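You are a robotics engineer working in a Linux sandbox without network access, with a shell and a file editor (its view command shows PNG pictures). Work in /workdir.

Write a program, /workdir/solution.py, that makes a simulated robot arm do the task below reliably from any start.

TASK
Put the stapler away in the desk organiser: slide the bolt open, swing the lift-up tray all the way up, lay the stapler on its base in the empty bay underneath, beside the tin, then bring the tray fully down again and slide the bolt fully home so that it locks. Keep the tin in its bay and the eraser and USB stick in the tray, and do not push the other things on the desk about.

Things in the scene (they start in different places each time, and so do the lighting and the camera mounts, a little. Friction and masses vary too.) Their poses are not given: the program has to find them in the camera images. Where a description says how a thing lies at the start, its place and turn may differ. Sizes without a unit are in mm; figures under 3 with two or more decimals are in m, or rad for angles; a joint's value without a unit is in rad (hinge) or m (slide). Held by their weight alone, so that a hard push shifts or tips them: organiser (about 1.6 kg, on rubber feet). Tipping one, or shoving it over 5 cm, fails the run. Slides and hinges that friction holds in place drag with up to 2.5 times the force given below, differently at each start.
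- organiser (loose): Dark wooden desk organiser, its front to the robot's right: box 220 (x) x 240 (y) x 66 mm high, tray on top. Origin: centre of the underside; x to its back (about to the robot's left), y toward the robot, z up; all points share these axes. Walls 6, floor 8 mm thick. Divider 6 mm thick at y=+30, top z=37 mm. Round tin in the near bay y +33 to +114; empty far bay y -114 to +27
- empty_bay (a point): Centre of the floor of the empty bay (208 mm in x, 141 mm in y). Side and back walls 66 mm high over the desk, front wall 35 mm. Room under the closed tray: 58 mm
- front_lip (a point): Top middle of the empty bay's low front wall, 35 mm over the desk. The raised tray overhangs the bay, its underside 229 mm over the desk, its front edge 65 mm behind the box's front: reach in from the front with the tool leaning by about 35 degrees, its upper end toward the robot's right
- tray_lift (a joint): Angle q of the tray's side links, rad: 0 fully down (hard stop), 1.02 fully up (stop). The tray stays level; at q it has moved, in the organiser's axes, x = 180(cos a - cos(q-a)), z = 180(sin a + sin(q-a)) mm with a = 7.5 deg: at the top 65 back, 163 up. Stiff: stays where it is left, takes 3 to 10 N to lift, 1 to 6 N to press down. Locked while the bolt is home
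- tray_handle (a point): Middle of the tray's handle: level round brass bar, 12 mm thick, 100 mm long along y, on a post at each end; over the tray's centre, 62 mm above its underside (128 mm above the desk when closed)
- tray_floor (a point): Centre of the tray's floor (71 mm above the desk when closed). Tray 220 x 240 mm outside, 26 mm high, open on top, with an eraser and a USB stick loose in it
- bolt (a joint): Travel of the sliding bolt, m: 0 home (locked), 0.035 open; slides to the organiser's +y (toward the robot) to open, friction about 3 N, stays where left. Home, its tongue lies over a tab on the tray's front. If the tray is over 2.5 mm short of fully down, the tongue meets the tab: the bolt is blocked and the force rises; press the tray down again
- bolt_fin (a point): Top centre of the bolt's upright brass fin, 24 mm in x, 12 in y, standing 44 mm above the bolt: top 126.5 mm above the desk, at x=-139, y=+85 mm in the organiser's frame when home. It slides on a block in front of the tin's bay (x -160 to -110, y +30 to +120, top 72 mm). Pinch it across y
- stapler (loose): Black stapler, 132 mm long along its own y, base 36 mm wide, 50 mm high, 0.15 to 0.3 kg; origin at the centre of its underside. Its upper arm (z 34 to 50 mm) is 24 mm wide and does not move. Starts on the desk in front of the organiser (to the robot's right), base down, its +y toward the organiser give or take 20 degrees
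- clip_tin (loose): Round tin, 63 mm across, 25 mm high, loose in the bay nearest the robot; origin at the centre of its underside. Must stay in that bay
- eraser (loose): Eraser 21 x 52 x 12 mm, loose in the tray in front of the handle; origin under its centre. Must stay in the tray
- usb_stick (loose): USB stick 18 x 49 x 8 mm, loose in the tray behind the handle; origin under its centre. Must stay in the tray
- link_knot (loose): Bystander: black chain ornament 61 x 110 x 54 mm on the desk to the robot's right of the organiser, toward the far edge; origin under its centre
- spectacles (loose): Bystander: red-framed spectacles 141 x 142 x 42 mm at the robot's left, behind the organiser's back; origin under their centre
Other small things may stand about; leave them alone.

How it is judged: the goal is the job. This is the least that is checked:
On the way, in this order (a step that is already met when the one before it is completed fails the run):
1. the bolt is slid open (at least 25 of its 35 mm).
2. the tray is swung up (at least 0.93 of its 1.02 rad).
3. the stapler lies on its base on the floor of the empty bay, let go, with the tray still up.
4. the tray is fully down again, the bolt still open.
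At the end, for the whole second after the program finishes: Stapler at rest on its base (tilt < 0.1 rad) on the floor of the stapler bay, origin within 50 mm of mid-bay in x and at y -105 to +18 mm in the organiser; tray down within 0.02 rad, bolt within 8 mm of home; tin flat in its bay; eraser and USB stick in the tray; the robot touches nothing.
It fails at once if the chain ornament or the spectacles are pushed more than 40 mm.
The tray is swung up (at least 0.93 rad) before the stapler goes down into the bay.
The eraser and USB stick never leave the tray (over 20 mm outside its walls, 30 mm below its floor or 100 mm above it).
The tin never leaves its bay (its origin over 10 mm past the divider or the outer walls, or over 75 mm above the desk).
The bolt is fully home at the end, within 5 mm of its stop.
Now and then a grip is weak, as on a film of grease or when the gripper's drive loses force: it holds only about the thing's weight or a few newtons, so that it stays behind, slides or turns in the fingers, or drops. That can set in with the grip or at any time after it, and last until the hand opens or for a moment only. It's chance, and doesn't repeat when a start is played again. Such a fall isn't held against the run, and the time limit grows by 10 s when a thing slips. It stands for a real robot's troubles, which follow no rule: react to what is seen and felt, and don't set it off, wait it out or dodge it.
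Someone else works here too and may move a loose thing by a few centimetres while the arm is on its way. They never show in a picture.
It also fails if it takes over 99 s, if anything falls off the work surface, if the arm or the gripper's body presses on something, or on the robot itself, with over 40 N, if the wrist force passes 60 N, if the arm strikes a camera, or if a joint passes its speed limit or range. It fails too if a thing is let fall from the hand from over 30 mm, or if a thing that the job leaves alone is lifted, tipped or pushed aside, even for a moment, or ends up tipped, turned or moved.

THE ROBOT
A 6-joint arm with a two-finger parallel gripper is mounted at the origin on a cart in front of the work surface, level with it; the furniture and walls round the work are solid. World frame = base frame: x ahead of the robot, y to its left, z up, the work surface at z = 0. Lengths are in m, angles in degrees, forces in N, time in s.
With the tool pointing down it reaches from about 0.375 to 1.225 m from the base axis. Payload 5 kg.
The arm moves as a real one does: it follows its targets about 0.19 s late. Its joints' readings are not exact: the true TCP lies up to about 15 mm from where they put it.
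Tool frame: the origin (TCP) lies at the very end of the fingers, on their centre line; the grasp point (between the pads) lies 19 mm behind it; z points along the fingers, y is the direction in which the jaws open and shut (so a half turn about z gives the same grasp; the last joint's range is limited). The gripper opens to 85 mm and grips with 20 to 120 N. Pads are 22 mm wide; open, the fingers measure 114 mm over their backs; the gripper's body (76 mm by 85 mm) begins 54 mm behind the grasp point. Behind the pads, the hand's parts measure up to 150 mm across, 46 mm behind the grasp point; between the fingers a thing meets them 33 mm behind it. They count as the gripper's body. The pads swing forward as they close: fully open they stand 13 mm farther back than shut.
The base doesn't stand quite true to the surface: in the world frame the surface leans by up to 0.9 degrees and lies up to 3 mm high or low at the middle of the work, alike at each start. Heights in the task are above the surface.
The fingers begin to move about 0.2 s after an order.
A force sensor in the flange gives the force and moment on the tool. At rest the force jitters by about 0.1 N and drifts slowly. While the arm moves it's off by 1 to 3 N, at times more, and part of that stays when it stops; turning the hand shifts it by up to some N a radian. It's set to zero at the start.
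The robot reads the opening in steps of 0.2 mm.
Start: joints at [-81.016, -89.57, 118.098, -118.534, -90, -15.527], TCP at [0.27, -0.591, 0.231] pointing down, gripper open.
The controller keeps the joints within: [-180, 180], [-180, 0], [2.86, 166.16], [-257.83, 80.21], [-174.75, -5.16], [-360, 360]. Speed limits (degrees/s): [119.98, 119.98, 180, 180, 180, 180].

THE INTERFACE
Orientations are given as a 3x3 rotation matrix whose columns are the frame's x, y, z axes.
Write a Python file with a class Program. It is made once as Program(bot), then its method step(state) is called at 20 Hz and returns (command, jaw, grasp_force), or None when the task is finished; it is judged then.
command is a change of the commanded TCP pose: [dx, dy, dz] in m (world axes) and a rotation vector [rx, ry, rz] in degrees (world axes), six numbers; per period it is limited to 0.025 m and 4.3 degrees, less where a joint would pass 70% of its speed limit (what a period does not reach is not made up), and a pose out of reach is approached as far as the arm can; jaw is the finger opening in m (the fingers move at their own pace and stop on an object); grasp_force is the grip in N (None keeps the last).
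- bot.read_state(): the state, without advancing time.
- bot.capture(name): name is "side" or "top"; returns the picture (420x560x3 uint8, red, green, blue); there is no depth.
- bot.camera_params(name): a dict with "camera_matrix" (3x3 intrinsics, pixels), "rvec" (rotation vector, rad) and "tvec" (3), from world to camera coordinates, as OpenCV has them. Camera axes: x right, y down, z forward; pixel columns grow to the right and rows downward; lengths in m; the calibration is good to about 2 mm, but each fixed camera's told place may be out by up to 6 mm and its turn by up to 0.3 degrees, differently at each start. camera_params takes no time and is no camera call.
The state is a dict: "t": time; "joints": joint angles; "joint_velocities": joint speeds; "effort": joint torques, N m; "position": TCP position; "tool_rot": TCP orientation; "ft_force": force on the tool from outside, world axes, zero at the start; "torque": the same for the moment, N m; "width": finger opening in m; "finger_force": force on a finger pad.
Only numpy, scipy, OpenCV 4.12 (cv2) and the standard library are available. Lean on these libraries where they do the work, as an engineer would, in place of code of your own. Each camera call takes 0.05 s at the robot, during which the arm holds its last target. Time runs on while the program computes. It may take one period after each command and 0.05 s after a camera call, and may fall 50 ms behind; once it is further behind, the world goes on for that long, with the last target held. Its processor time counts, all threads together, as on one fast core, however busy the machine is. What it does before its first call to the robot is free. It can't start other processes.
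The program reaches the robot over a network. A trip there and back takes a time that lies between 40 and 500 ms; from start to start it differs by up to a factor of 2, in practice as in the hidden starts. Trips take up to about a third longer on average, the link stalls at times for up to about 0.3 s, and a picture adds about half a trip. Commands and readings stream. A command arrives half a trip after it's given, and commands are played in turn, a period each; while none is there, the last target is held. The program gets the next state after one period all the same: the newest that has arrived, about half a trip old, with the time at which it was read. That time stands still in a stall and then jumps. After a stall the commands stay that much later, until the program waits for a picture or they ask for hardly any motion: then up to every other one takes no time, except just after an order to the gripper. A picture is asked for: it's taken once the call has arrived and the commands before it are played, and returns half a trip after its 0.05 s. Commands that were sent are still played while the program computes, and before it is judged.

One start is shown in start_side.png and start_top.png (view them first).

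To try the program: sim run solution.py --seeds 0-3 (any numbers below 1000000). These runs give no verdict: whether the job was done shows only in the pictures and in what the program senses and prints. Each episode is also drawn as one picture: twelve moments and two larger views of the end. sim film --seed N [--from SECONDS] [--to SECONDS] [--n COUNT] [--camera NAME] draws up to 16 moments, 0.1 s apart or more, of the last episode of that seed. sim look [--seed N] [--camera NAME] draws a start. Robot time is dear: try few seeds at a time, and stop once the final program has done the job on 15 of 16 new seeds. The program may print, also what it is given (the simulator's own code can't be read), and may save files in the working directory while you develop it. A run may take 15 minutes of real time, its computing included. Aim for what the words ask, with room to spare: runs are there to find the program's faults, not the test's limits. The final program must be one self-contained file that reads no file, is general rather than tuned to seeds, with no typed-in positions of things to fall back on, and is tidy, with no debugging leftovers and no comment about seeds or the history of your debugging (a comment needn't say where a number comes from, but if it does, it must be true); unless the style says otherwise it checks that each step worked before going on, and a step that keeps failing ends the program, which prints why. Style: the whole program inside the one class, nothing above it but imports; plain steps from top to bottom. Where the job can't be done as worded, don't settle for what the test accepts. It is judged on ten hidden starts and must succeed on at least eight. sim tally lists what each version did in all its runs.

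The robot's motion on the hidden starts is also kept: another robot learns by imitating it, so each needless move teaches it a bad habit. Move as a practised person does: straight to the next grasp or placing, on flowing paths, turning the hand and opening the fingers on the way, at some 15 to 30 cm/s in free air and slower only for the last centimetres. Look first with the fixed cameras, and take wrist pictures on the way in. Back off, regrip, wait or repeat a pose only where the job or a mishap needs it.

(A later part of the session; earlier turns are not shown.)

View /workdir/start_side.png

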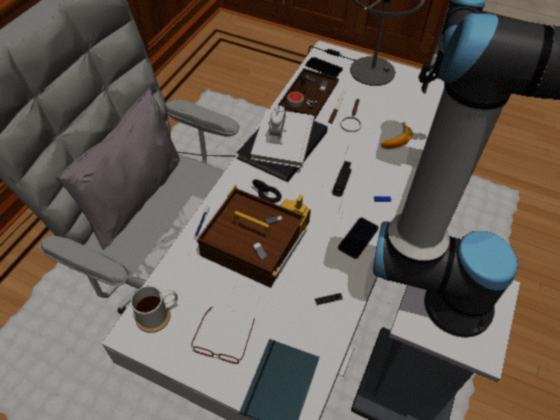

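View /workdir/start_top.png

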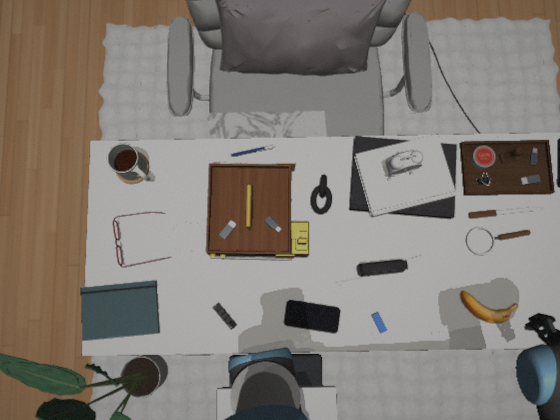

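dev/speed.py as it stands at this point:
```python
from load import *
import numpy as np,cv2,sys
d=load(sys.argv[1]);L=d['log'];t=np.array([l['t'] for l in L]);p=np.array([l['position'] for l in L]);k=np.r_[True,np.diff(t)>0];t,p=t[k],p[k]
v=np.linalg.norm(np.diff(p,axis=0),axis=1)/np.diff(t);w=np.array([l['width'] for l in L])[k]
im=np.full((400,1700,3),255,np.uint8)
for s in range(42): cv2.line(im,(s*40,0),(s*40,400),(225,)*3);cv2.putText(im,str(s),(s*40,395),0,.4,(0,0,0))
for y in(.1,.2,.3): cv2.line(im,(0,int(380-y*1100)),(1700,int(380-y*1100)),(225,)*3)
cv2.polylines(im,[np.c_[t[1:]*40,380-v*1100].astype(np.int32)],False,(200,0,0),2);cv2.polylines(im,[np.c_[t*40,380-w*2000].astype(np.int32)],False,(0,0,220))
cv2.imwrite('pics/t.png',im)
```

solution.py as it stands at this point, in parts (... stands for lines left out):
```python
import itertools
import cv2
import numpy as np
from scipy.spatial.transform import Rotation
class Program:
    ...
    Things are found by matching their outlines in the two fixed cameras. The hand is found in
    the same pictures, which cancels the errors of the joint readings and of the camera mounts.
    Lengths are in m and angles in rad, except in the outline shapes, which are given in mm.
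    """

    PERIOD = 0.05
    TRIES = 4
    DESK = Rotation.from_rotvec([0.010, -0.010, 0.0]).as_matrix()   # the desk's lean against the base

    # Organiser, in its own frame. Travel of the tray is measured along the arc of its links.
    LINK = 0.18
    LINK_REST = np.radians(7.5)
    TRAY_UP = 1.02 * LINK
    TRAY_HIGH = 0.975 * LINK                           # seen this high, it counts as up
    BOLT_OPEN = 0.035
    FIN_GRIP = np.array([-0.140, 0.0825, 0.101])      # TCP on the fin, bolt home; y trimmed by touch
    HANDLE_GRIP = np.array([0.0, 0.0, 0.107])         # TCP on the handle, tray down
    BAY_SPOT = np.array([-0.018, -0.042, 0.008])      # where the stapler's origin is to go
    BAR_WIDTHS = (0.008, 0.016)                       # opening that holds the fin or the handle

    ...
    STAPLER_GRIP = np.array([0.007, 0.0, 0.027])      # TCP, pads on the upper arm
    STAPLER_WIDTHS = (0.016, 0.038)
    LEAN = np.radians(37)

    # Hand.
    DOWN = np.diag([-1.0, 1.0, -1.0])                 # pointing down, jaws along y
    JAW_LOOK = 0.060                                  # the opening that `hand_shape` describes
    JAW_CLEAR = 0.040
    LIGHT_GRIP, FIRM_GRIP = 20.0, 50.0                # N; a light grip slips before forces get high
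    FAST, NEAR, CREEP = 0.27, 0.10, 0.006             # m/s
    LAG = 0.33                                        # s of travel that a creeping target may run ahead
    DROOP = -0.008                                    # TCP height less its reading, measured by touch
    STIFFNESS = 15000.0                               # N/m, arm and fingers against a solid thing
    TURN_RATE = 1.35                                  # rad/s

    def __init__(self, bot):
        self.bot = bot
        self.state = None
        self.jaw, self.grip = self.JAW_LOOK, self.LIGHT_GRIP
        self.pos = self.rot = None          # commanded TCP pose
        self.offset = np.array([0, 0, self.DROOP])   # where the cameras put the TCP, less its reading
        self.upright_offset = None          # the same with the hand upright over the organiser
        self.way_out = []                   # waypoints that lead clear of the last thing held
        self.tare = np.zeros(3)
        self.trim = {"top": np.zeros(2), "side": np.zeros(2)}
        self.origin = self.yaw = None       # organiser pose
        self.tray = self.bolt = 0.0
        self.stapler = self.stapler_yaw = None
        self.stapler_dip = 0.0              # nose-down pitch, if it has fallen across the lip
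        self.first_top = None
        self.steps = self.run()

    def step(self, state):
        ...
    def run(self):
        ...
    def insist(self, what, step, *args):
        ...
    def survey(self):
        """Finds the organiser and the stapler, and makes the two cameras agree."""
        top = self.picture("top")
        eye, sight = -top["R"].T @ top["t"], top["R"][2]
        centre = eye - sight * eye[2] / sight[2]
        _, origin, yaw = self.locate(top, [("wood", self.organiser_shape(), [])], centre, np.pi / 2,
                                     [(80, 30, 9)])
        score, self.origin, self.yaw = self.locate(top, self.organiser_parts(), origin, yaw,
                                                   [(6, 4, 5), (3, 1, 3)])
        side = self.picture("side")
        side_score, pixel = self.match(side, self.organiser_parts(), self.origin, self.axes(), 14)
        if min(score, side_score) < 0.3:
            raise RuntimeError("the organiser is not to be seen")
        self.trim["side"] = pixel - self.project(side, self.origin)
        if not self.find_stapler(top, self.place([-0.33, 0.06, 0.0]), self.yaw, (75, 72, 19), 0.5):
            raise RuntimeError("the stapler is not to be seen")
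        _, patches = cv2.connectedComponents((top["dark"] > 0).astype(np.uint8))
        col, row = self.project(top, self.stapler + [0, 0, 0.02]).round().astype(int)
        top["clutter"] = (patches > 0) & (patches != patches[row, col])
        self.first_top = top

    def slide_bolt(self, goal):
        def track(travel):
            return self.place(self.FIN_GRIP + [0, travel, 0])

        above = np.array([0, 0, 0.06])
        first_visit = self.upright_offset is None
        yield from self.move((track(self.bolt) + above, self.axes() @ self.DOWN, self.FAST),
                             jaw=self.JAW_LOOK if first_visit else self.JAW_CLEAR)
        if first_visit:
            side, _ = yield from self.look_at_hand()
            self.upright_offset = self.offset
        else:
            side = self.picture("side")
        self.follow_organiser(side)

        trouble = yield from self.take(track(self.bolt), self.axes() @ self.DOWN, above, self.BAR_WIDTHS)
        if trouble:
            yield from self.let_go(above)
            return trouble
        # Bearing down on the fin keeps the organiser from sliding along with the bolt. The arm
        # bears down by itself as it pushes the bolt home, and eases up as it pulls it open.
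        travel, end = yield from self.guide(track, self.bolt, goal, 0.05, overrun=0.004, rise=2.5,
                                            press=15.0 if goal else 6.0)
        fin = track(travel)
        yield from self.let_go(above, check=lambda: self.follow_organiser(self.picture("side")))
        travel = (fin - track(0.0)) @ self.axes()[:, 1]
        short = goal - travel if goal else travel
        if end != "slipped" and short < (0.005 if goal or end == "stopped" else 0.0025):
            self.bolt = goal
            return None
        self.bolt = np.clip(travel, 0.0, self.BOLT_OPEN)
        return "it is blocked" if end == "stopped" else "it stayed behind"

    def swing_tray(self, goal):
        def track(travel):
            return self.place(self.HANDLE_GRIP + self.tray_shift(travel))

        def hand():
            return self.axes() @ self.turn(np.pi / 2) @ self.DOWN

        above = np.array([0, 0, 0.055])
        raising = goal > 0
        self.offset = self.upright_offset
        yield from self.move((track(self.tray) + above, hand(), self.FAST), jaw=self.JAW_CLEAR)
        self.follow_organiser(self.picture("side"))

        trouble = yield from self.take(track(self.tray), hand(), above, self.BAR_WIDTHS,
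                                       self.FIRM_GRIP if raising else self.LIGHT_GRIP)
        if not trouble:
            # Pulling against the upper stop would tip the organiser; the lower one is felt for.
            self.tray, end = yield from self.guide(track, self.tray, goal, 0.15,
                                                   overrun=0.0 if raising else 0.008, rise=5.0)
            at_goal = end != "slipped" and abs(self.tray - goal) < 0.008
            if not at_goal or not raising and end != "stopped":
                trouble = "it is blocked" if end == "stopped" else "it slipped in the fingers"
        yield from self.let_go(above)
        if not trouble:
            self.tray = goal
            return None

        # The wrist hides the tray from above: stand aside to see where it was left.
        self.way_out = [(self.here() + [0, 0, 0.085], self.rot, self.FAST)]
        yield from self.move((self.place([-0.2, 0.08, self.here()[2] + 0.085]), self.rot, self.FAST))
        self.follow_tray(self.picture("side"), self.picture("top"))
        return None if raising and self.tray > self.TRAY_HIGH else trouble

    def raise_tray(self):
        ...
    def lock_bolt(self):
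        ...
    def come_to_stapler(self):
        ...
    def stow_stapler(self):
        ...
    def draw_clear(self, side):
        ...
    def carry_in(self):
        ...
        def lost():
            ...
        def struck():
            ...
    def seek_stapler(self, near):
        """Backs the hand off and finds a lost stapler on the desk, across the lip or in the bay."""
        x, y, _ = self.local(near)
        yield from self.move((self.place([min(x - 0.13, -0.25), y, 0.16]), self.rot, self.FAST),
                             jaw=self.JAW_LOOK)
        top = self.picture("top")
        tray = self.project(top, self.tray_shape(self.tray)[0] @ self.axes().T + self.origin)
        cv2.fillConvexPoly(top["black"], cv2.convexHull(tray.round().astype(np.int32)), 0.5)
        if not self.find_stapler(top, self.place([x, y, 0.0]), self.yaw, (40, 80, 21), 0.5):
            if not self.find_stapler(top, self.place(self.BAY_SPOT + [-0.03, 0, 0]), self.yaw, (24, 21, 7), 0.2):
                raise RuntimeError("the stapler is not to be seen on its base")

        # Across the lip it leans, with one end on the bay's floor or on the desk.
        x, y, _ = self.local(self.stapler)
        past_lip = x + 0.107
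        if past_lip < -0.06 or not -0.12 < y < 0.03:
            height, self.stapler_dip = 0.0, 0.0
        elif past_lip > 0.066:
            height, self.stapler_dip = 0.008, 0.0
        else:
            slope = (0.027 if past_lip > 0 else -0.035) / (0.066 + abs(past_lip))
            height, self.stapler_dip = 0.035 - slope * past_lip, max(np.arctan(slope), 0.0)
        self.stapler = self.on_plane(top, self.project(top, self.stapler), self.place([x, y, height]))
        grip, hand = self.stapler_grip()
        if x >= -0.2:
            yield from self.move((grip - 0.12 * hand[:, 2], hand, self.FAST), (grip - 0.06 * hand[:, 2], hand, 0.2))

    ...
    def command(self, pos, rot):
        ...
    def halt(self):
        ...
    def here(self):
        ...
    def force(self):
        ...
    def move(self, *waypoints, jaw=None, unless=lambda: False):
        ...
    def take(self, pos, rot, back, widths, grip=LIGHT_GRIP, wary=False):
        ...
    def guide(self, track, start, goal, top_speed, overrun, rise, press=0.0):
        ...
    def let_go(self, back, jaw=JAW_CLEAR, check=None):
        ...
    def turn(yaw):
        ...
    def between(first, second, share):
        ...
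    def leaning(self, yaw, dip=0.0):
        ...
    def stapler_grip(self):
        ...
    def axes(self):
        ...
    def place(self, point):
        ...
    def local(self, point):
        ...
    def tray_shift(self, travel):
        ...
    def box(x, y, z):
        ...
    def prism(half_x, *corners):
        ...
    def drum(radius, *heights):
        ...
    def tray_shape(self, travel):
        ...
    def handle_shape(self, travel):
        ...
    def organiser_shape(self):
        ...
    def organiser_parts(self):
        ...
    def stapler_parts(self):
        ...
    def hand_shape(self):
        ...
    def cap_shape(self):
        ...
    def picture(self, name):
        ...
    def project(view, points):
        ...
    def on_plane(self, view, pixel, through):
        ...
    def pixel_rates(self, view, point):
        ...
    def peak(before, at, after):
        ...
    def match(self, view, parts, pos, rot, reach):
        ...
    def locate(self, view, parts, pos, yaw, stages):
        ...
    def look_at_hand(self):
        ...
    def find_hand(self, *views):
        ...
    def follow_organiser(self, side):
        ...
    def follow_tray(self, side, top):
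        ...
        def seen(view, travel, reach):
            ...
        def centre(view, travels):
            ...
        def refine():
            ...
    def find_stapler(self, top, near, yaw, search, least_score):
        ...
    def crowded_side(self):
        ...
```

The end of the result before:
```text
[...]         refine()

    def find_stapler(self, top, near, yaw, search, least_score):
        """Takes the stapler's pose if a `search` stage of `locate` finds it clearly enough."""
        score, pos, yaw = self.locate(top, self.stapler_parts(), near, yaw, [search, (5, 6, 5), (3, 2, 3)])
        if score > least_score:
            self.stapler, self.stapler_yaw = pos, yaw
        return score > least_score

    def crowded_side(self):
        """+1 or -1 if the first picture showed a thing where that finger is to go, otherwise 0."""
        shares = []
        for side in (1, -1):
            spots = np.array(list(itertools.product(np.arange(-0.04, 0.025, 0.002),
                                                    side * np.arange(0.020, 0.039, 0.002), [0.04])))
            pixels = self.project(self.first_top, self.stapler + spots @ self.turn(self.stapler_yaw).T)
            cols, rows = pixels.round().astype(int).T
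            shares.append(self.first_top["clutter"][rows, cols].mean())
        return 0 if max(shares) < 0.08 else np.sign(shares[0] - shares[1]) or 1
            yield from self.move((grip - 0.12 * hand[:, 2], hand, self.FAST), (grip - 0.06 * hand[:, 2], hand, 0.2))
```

```bash
cd /workdir; python3 - <<'E'
s=open('solution.py').read()
def rep(a,b):
    global s
    assert a in s,a
    s=s.replace(a,b)
rep("# N; a light grip slips before forces get high","# N")
rep("LINK                           # seen","LINK                          # seen")
rep('''    DESK = Rotation.from_rotvec([0.010, -0.010, 0.0]).as_matrix()   # the desk's lean against the base
''','''
    # The work cell, alike at each start.
    DESK = Rotation.from_rotvec([0.010, -0.010, 0.0]).as_matrix()   # the desk's lean against the base
    DROOP = -0.008                                    # TCP height less its reading, measured by touch
    STIFFNESS = 15000.0                               # N/m, arm and fingers against a solid thing
''')
i=s.rindex("    DROOP = -0.008");j=s.index("    TURN_RATE");s=s[:i]+s[j:]
i=s.index("        self.pos = self.rot = None");j=s.index("        self.steps =")
s=s[:i]+'''        self.pos = self.rot = None                    # commanded TCP pose
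        self.offset = np.array([0, 0, self.DROOP])    # where the cameras put the TCP, less its reading
        self.upright_offset = None                    # the same with the hand upright over the organiser
        self.way_out = []                             # waypoints that lead clear of the last thing held
        self.tare = np.zeros(3)                       # force reading with the hand free
        self.trim = {"top": np.zeros(2), "side": np.zeros(2)}   # pixel shifts that make the cameras agree
        self.first_top = None                         # the top view before the arm came over the desk
        self.origin = self.yaw = None                 # organiser pose
        self.tray = self.bolt = 0.0                   # travel of the tray and of the bolt
        self.stapler = self.stapler_yaw = None
        self.stapler_dip = 0.0                        # nose-down pitch, if it has fallen across the lip
'''+s[j:]
rep('''        _, patches = cv2''','''        # Whatever is darker than the desk, apart from the stapler and its shadow.
        _, patches = cv2''')
rep('''            yield from self.move((grip - 0.12 * hand[:, 2], hand, self.FAST), (grip - 0.06 * hand[:, 2], hand, 0.2))''','''            yield from self.move((grip - 0.12 * hand[:, 2], hand, self.FAST),
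                                 (grip - 0.06 * hand[:, 2], hand, 0.2))''')
rep('''        # Bearing down on the fin keeps the organiser from sliding along with the bolt. The arm
        # bears down by itself as it pushes the bolt home, and eases up as it pulls it open.''','''        # Bearing down on the fin keeps the organiser from sliding along with the bolt. The hand
        # bears down by itself as it pushes the bolt home, and eases up as it pulls it open.''')
rep("    def slide_bolt(self, goal):\n",'    def slide_bolt(self, goal):\n        """Pinches the fin, slides it to its stop, and checks that the organiser stayed put."""\n')
rep("    def swing_tray(self, goal):\n",'    def swing_tray(self, goal):\n        """Takes the handle and leads the tray along the arc of its links."""\n')
open('solution.py','w').write(s)
E
sed -n 295,375p solution.py; sim run solution.py --seeds 100-107 | tee data/final.txt | sed 's/(forces smoothed.*limit)//' | grep -v printed
```

```text

    def seek_stapler(self, near):
        """Backs the hand off and finds a lost stapler on the desk, across the lip or in the bay."""
        x, y, _ = self.local(near)
        yield from self.move((self.place([min(x - 0.13, -0.25), y, 0.16]), self.rot, self.FAST),
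                             jaw=self.JAW_LOOK)
        top = self.picture("top")
        tray = self.project(top, self.tray_shape(self.tray)[0] @ self.axes().T + self.origin)
        cv2.fillConvexPoly(top["black"], cv2.convexHull(tray.round().astype(np.int32)), 0.5)
        if not self.find_stapler(top, self.place([x, y, 0.0]), self.yaw, (40, 80, 21), 0.5):
            if not self.find_stapler(top, self.place(self.BAY_SPOT + [-0.03, 0, 0]), self.yaw, (24, 21, 7), 0.2):
                raise RuntimeError("the stapler is not to be seen on its base")

        # Across the lip it leans, with one end on the bay's floor or on the desk.
        x, y, _ = self.local(self.stapler)
        past_lip = x + 0.107
        if past_lip < -0.06 or not -0.12 < y < 0.03:
            height, self.stapler_dip = 0.0, 0.0
        elif past_lip > 0.066:
            height, self.stapler_dip = 0.008, 0.0
        else:
            slope = (0.027 if past_lip > 0 else -0.035) / (0.066 + abs(past_lip))
            height, self.stapler_dip = 0.035 - slope * past_lip, max(np.arctan(slope), 0.0)
        self.stapler = self.on_plane(top, self.project(top, self.stapler), self.place([x, y, height]))
        grip, hand = self.stapler_grip()
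        if x >= -0.2:
            yield from self.move((grip - 0.12 * hand[:, 2], hand, self.FAST),
                                 (grip - 0.06 * hand[:, 2], hand, 0.2))

    # ------------------------------------------------------------------ motion and touch

    def command(self, pos, rot):
        """The command that takes the target to this pose."""
        turn = Rotation.from_matrix(rot @ self.rot.T).as_rotvec(degrees=True)
        change = np.concatenate([pos - self.pos, turn])
        self.pos, self.rot = pos, rot
        return change

    def halt(self):
        """Takes the target back to where the arm is."""
        start, stop = self.pos, self.state["position"]
        for pos in np.linspace(start, stop, 2 + int(np.linalg.norm(stop - start) / 0.015))[1:]:
            yield self.command(pos, self.rot)

    def here(self):
        return self.pos + self.offset

    def force(self):
        return self.state["ft_force"] - self.tare

    def move(self, *waypoints, jaw=None, unless=lambda: False):
        """One rounded path through the way out and (position, rotation, speed) waypoints.

        Returns False if it was cut short by `unless`.
        """
        waypoints, self.way_out = self.way_out + list(waypoints), []
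        start_rot = self.rot
        times, knots = [0.0], [np.concatenate([self.pos, np.zeros(3)])]
        for pos, rot, speed in waypoints:
            knot = np.concatenate([pos - self.offset, Rotation.from_matrix(rot @ start_rot.T).as_rotvec()])
            length, angle = np.linalg.norm((knot - knots[-1]).reshape(2, 3), axis=1)
            times.append(times[-1] + max(length / speed, angle / self.TURN_RATE, 1e-3))
            knots.append(knot)
        window = np.hanning(11)[1:-1]
        ticks = np.arange(1 - len(window), times[-1] / self.PERIOD + len(window)) * self.PERIOD
        path = np.array([np.convolve(np.interp(ticks, times, column), window / window.sum(), "valid")
                         for column in np.transpose(knots)]).T[1:]
        for count, point in enumerate(path):
            if unless():
                return False
            if jaw is not None and count == len(path) // 3:
                self.jaw = jaw
            yield self.command(point[:3], Rotation.from_rotvec(point[3:]).as_matrix() @ start_rot)
        return True

    def take(self, pos, rot, back, widths, grip=LIGHT_GRIP, wary=False):
        """Comes in from `back` of a grip pose and shuts the fingers on a thing of these widths.

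        If `wary`, it comes slowly enough to stop at a touch.
        """
        route = [(pos, rot, 1.5 * self.CREEP if wary else self.NEAR)]
seed 100: ran (38.87 s)
  peaks : {'wrist_N': 26.2, 'joint_speed': 0.35}
    Done: the stapler is put away and the organiser is locked.
seed 101: ran (39.98 s)
  peaks : {'wrist_N': 18.94, 'joint_speed': 0.33}
    Done: the stapler is put away and the organiser is locked.
seed 102: ran (39.43 s)
  peaks : {'wrist_N': 22.51, 'joint_speed': 0.34}; upsets: ['stapler was moved 26 mm at 1.8 s']
    Done: the stapler is put away and the organiser is locked.
seed 103: ran (40.23 s)
  peaks : {'wrist_N': 22.6, 'joint_speed': 0.33}; upsets: ['stapler was moved 18 mm at 1.3 s']
    Done: the stapler is put away and the organiser is locked.
seed 104: ran (40.08 s)
  peaks : {'wrist_N': 32.64, 'joint_speed': 0.35}
    Done: the stapler is put away and the organiser is locked.
seed 105: ran (40.38 s)
  peaks : {'wrist_N': 21.91, 'joint_speed': 0.34}; upsets: ['stapler was moved 29 mm at 2.1 s']
    Done: the stapler is put away and the organiser is locked.
seed 106: ran (41.59 s, 0.05 s of it while the program computed)
  peaks : {'wrist_N': 22.21, 'joint_speed': 0.34}
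    Done: the stapler is put away and the organiser is locked.
seed 107: ran (46.59 s)
  peaks : {'wrist_N': 18.08, 'joint_speed': 0.33}
    Trouble trying to lay the stapler in the bay: it slipped from the fingers.
    Done: the stapler is put away and the organiser is locked.
seed 100 drawn, picture: /workdir/pics/film_67_100.png
seed 101 drawn, picture: /workdir/pics/film_67_101.png
seed 102 drawn, picture: /workdir/pics/film_67_102.png
seed 103 drawn, picture: /workdir/pics/film_67_103.png
seed 104 drawn, picture: /workdir/pics/film_67_104.png
seed 105 drawn, picture: /workdir/pics/film_67_105.png
seed 106 drawn, picture: /workdir/pics/film_67_106.png
seed 107 drawn, picture: /workdir/pics/film_67_107.png
8 run
```

```bash
cd /workdir; sim run solution.py --seeds 108-115 | tee -a data/final.txt | sed 's/(forces smoothed.*limit)//' | grep -vE "printed|drawn"; cat > dev/ends.py <<'E'
import cv2,numpy as np,re
F=re.findall(r'picture: (\S+)',open('data/final.txt').read());B=[]
for f in F:
    a=cv2.imread(f);im=cv2.resize(a[675+160:675+340,600+190:600+410],None,fx=2,fy=2,interpolation=cv2.INTER_CUBIC);cv2.putText(im,f[-7:-4],(5,20),0,.7,(0,0,255),2);B.append(im)
cv2.imwrite('pics/t.png',np.vstack([np.hstack(B[i:i+4]) for i in range(0,16,4)]))
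E
python3 dev/ends.py
```

View /workdir/pics/t.png

```text
seed 108: ran (41.29 s)
  peaks : {'wrist_N': 26.1, 'joint_speed': 0.34}; upsets: ['stapler was moved 27 mm at 1.4 s']
    Done: the stapler is put away and the organiser is locked.
seed 109: ran (40.07 s)
  peaks : {'wrist_N': 21.15, 'joint_speed': 0.34}
    Done: the stapler is put away and the organiser is locked.
seed 110: ran (40.47 s)
  peaks : {'wrist_N': 21.34, 'joint_speed': 0.34}
    Done: the stapler is put away and the organiser is locked.
seed 111: ran (42.1 s)
  peaks : {'wrist_N': 27.49, 'joint_speed': 0.37}
    Done: the stapler is put away and the organiser is locked.
seed 112: ran (39.73 s, 0.05 s of it while the program computed)
  peaks : {'wrist_N': 30.47, 'joint_speed': 0.35}
    Done: the stapler is put away and the organiser is locked.
seed 113: ran (40.94 s)
  peaks : {'wrist_N': 27.22, 'joint_speed': 0.34}
    Done: the stapler is put away and the organiser is locked.
seed 114: ran (40.72 s, 0.05 s of it while the program computed)
  peaks : {'wrist_N': 27.18, 'joint_speed': 0.34}
    Done: the stapler is put away and the organiser is locked.
seed 115: ran (40.31 s)
  peaks : {'wrist_N': 21.18, 'joint_speed': 0.34}
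    Done: the stapler is put away and the organiser is locked.
8 run
```

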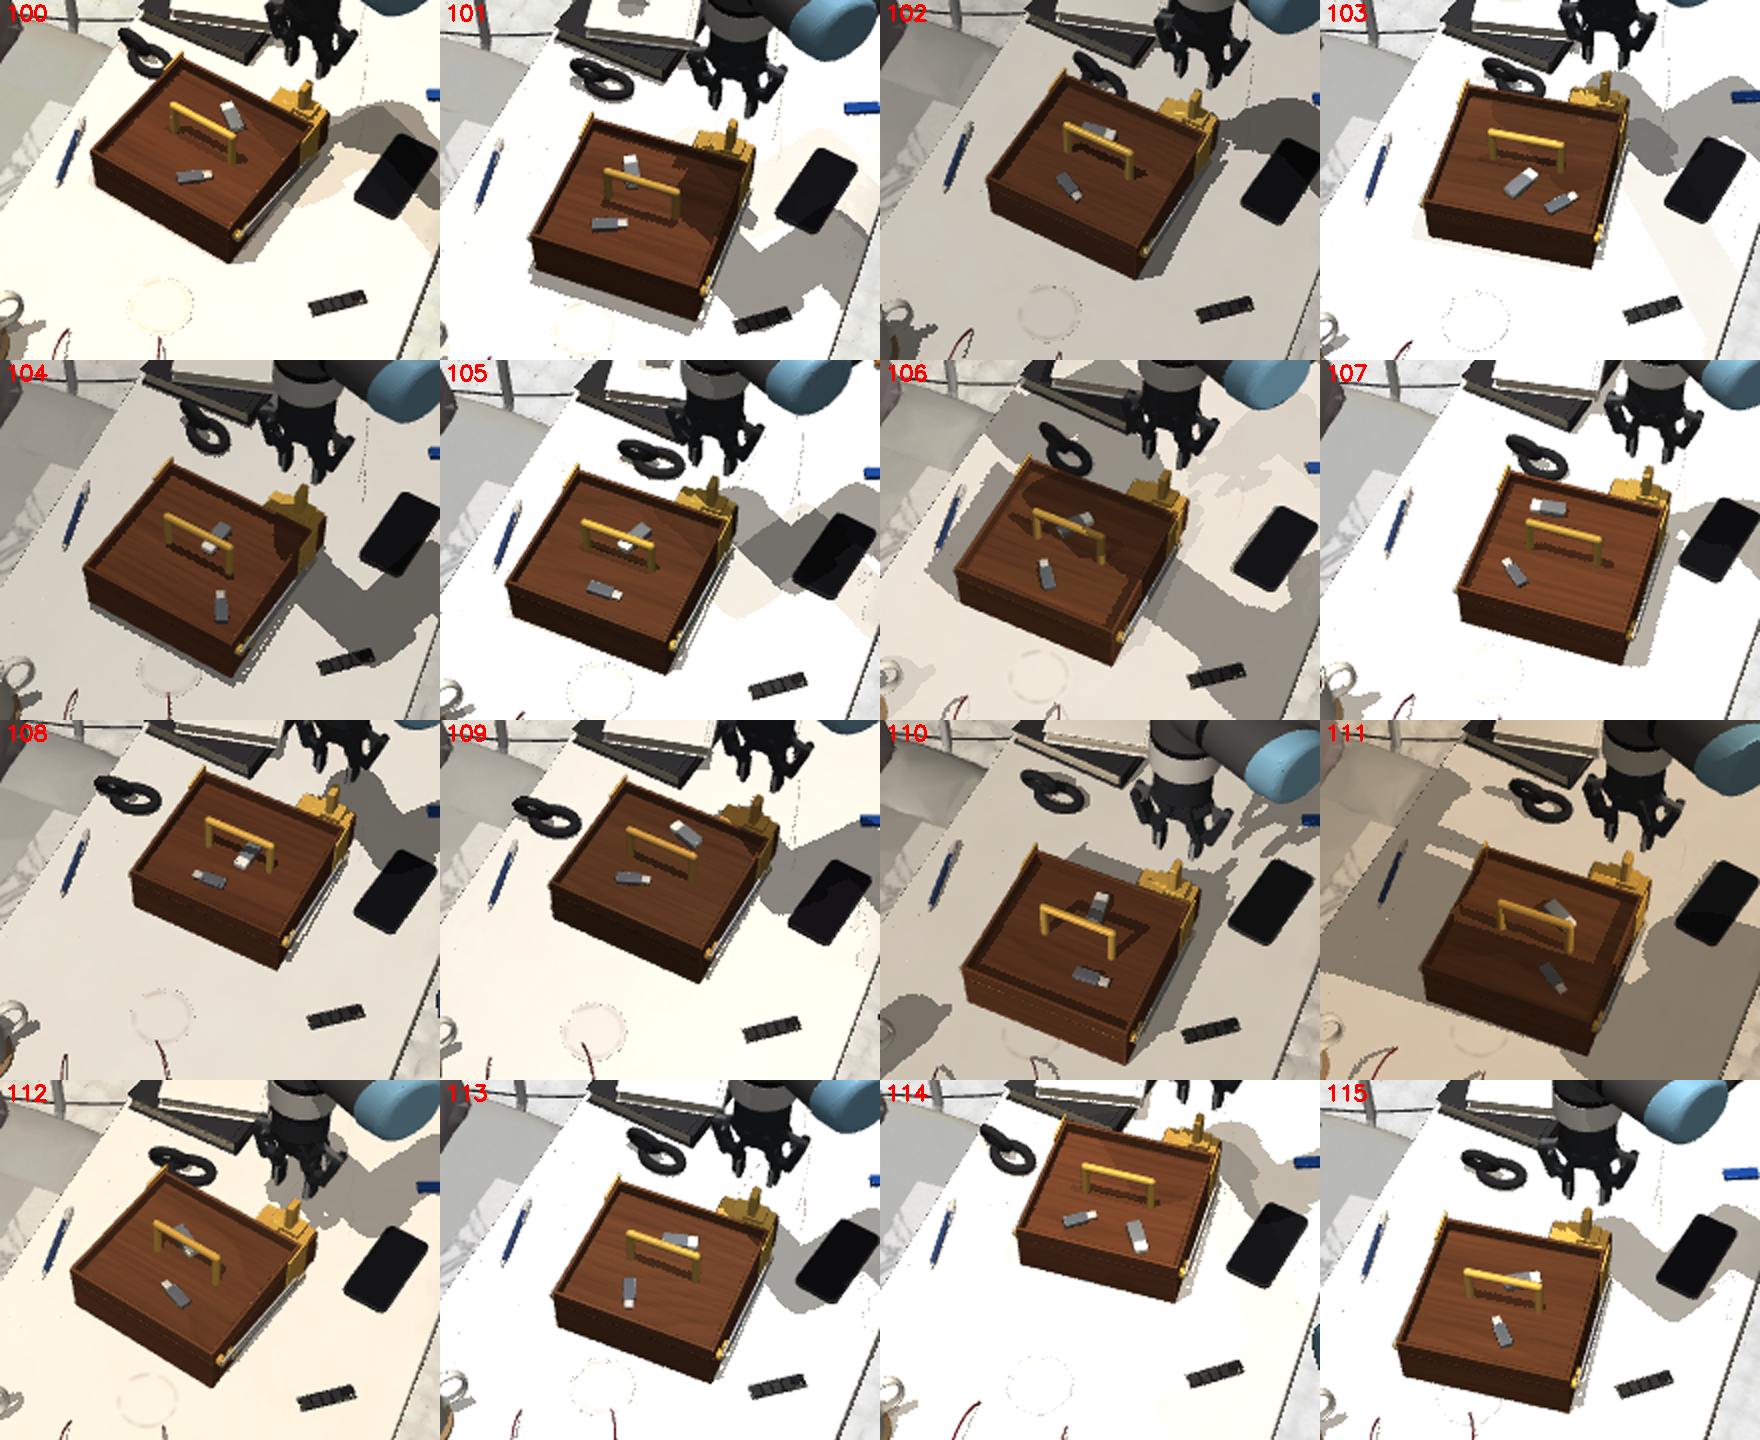

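```bash
cd /workdir; python3 - <<'E'
import cv2,numpy as np,re
F=re.findall(r'picture: (\S+)',open('data/final.txt').read());B=[]
for f in F:
    a=cv2.imread(f);s=a[:225,:300].astype(int);e=a[450:675,900:].astype(int)
    im=np.dstack([e.mean(2),e.mean(2),s.mean(2)]).astype(np.uint8)[55:210,60:240]
    im=cv2.resize(im,None,fx=2.4,fy=2.4,interpolation=cv2.INTER_CUBIC);cv2.putText(im,f[-7:-4],(5,20),0,.7,(0,255,255),2);B.append(im)
cv2.imwrite('pics/t.png',np.vstack([np.hstack(B[i:i+4]) for i in range(0,16,4)]))
E
sim film --seed 107 --from 18.5 --to 33.5 --n 16 --camera top; cp $(ls -t pics/part_* | head -1) pics/s.png; sim tally | tail -8; grep -c "note\|pickle" solution.py
```

View /workdir/pics/t.png

View /workdir/pics/s.png

```text
picture: /workdir/pics/part_7_107.png
version 13, dev/tb.py: 1 runs, on seeds 4; peak wrist force 67 N, highest fall 28 mm, largest shift of a thing to be left alone 0 mm
version 14, dev/tc.py: 1 runs, on seeds 6; peak wrist force 53 N, highest fall 24 mm, largest shift of a thing to be left alone 0 mm
version 15, dev/tb.py: 1 runs, on seeds 4; peak wrist force 11 N, highest fall 28 mm, largest shift of a thing to be left alone 0 mm
version 16, dev/tc.py: 1 runs, on seeds 6; peak wrist force 23 N, highest fall 22 mm, largest shift of a thing to be left alone 0 mm
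version 17, dev/ta.py: 1 runs, on seeds 2; peak wrist force 17 N, highest fall 65 mm, largest shift of a thing to be left alone 0 mm
version 18, dev/try.py: 8 runs, on seeds 10-17; peak wrist force 65 N, highest fall 1 mm, largest shift of a thing to be left alone 0 mm
version 19, dev/try.py: 4 runs, on seeds 11,16,18-19; peak wrist force 28 N, highest fall 1 mm, largest shift of a thing to be left alone 0 mm
version 20, solution.py as it stands: 16 runs, on seeds 100-115; peak wrist force 33 N, highest fall 1 mm, largest shift of a thing to be left alone 0 mm
0
```

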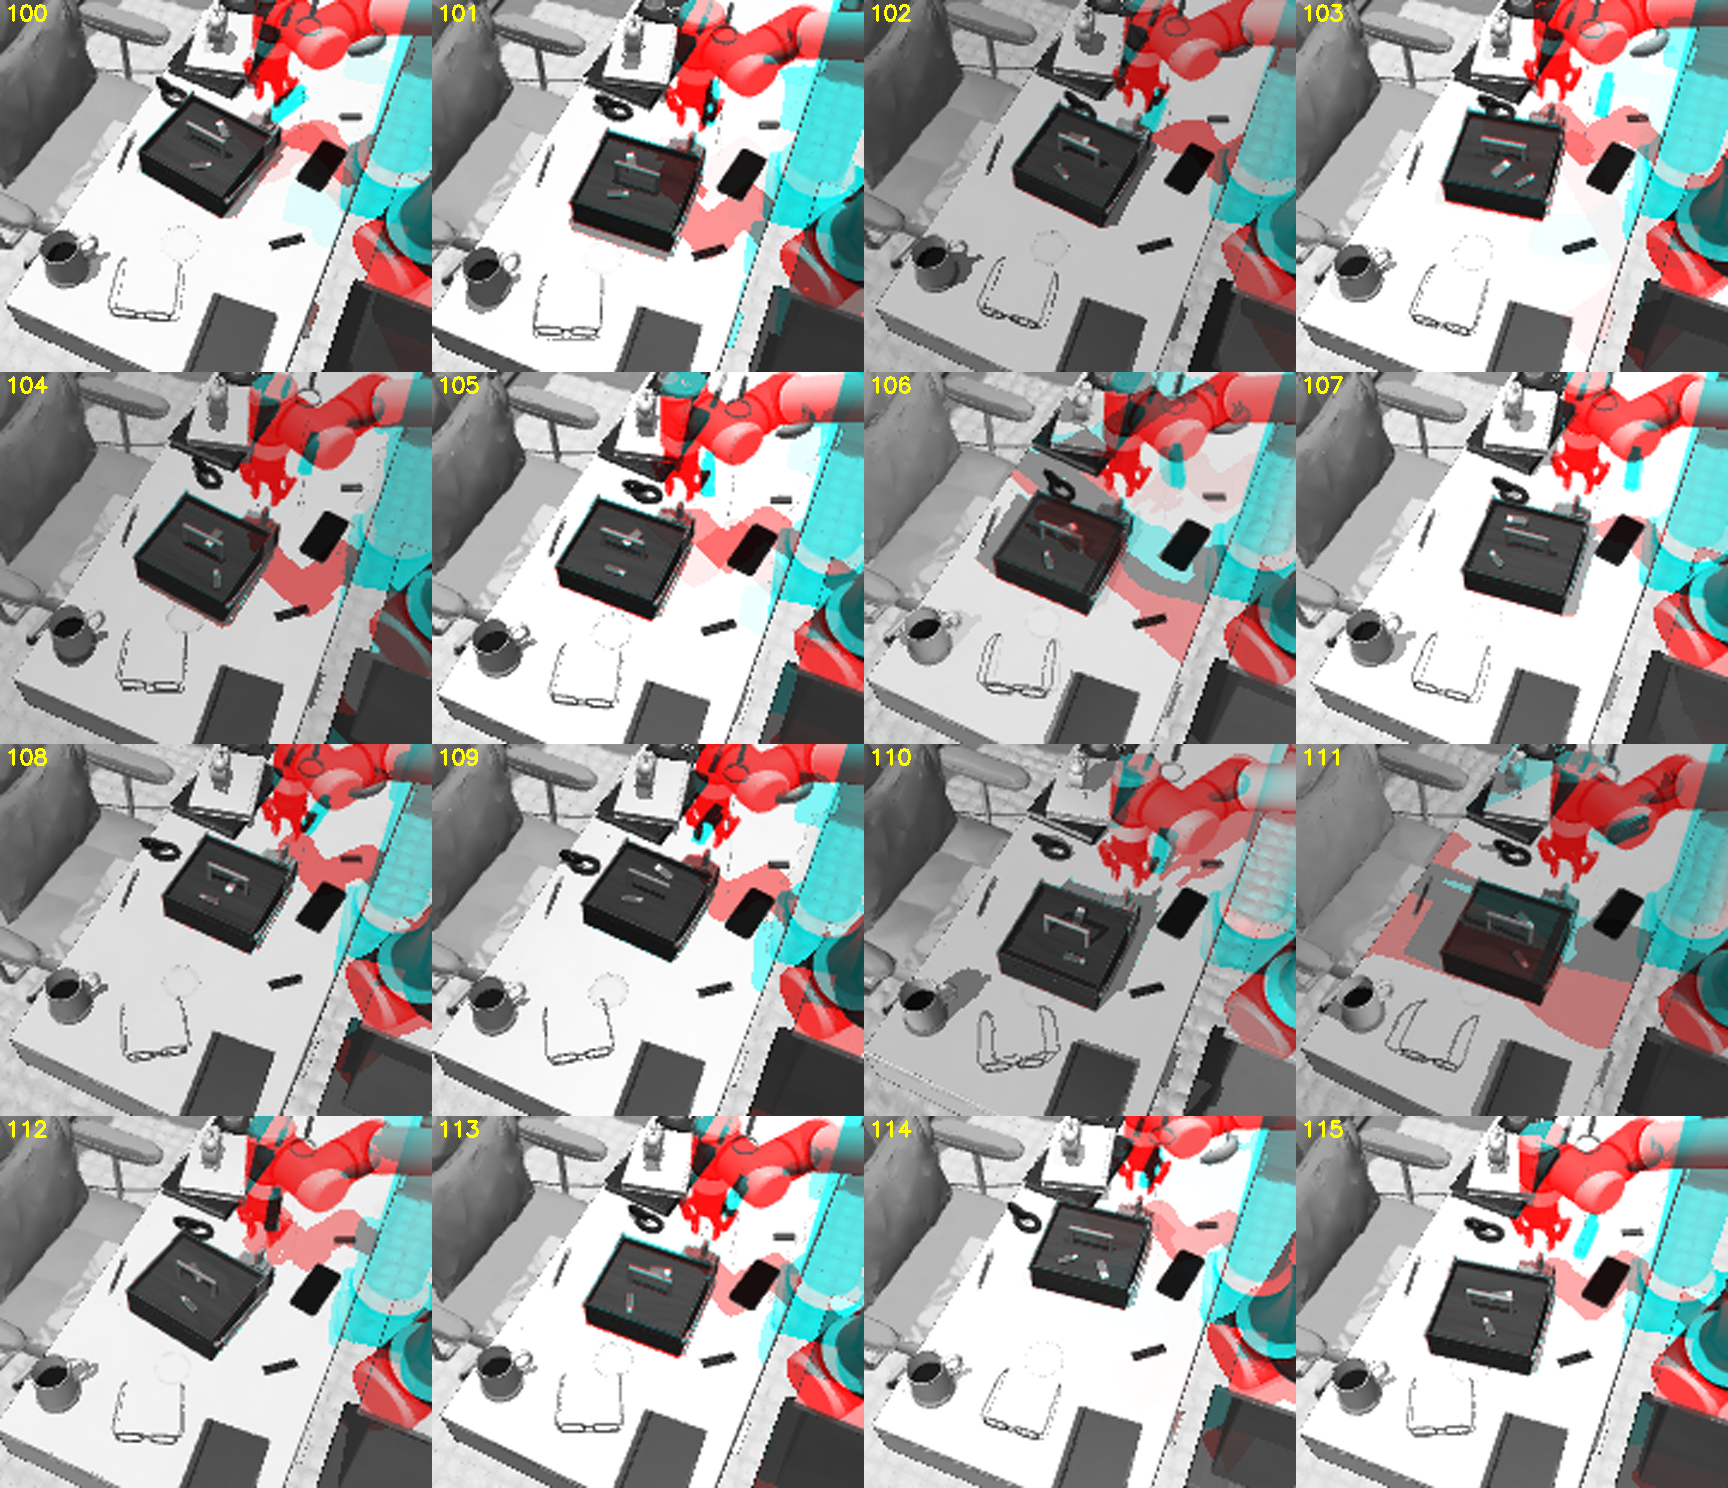

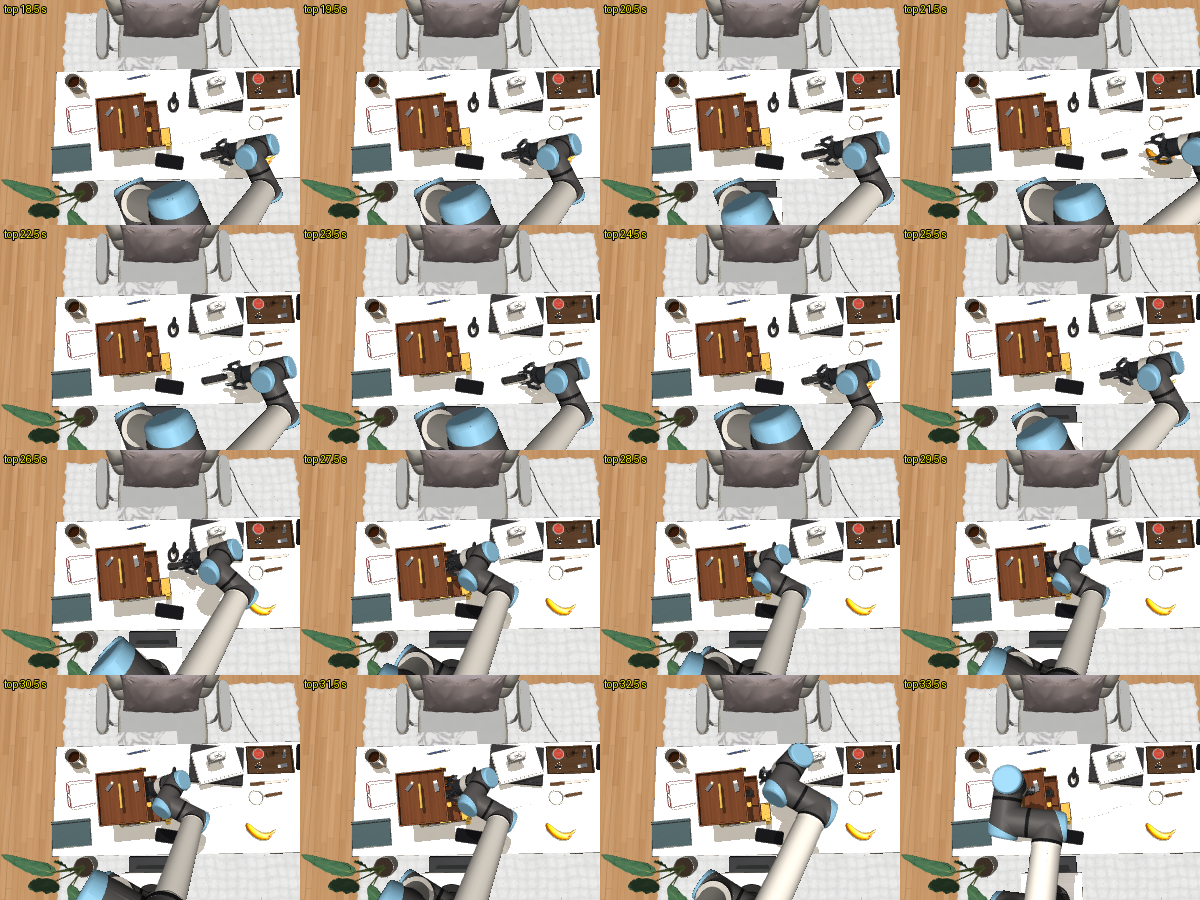

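```bash
cd /workdir && sim tally | tail -60; python3 -m py_compile solution.py && grep -n "^[a-zA-Z]" solution.py
```

```text
versions 1-8: 27 runs
version 9, dev/try.py: 4 runs, on seeds 1,7-9; peak wrist force 60 N, highest fall 31 mm, largest shift of a thing to be left alone 0 mm
version 10, dev/try.py: 6 runs, on seeds 0-1,6-9; peak wrist force 44 N, highest fall 0 mm, largest shift of a thing to be left alone 0 mm
version 11, dev/try.py: 4 runs, on seeds 1,7-9; peak wrist force 32 N, highest fall 1 mm, largest shift of a thing to be left alone 0 mm
version 12, dev/ta.py: 1 runs, on seeds 2; peak wrist force 35 N, highest fall 55 mm, largest shift of a thing to be left alone 0 mm
version 13, dev/tb.py: 1 runs, on seeds 4; peak wrist force 67 N, highest fall 28 mm, largest shift of a thing to be left alone 0 mm
version 14, dev/tc.py: 1 runs, on seeds 6; peak wrist force 53 N, highest fall 24 mm, largest shift of a thing to be left alone 0 mm
version 15, dev/tb.py: 1 runs, on seeds 4; peak wrist force 11 N, highest fall 28 mm, largest shift of a thing to be left alone 0 mm
version 16, dev/tc.py: 1 runs, on seeds 6; peak wrist force 23 N, highest fall 22 mm, largest shift of a thing to be left alone 0 mm
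version 17, dev/ta.py: 1 runs, on seeds 2; peak wrist force 17 N, highest fall 65 mm, largest shift of a thing to be left alone 0 mm
version 18, dev/try.py: 8 runs, on seeds 10-17; peak wrist force 65 N, highest fall 1 mm, largest shift of a thing to be left alone 0 mm
version 19, dev/try.py: 4 runs, on seeds 11,16,18-19; peak wrist force 28 N, highest fall 1 mm, largest shift of a thing to be left alone 0 mm
version 20, solution.py as it stands: 16 runs, on seeds 100-115; peak wrist force 33 N, highest fall 1 mm, largest shift of a thing to be left alone 0 mm
1:import itertools
3:import cv2
4:import numpy as np
5:from scipy.spatial.transform import Rotation
8:class Program:
```

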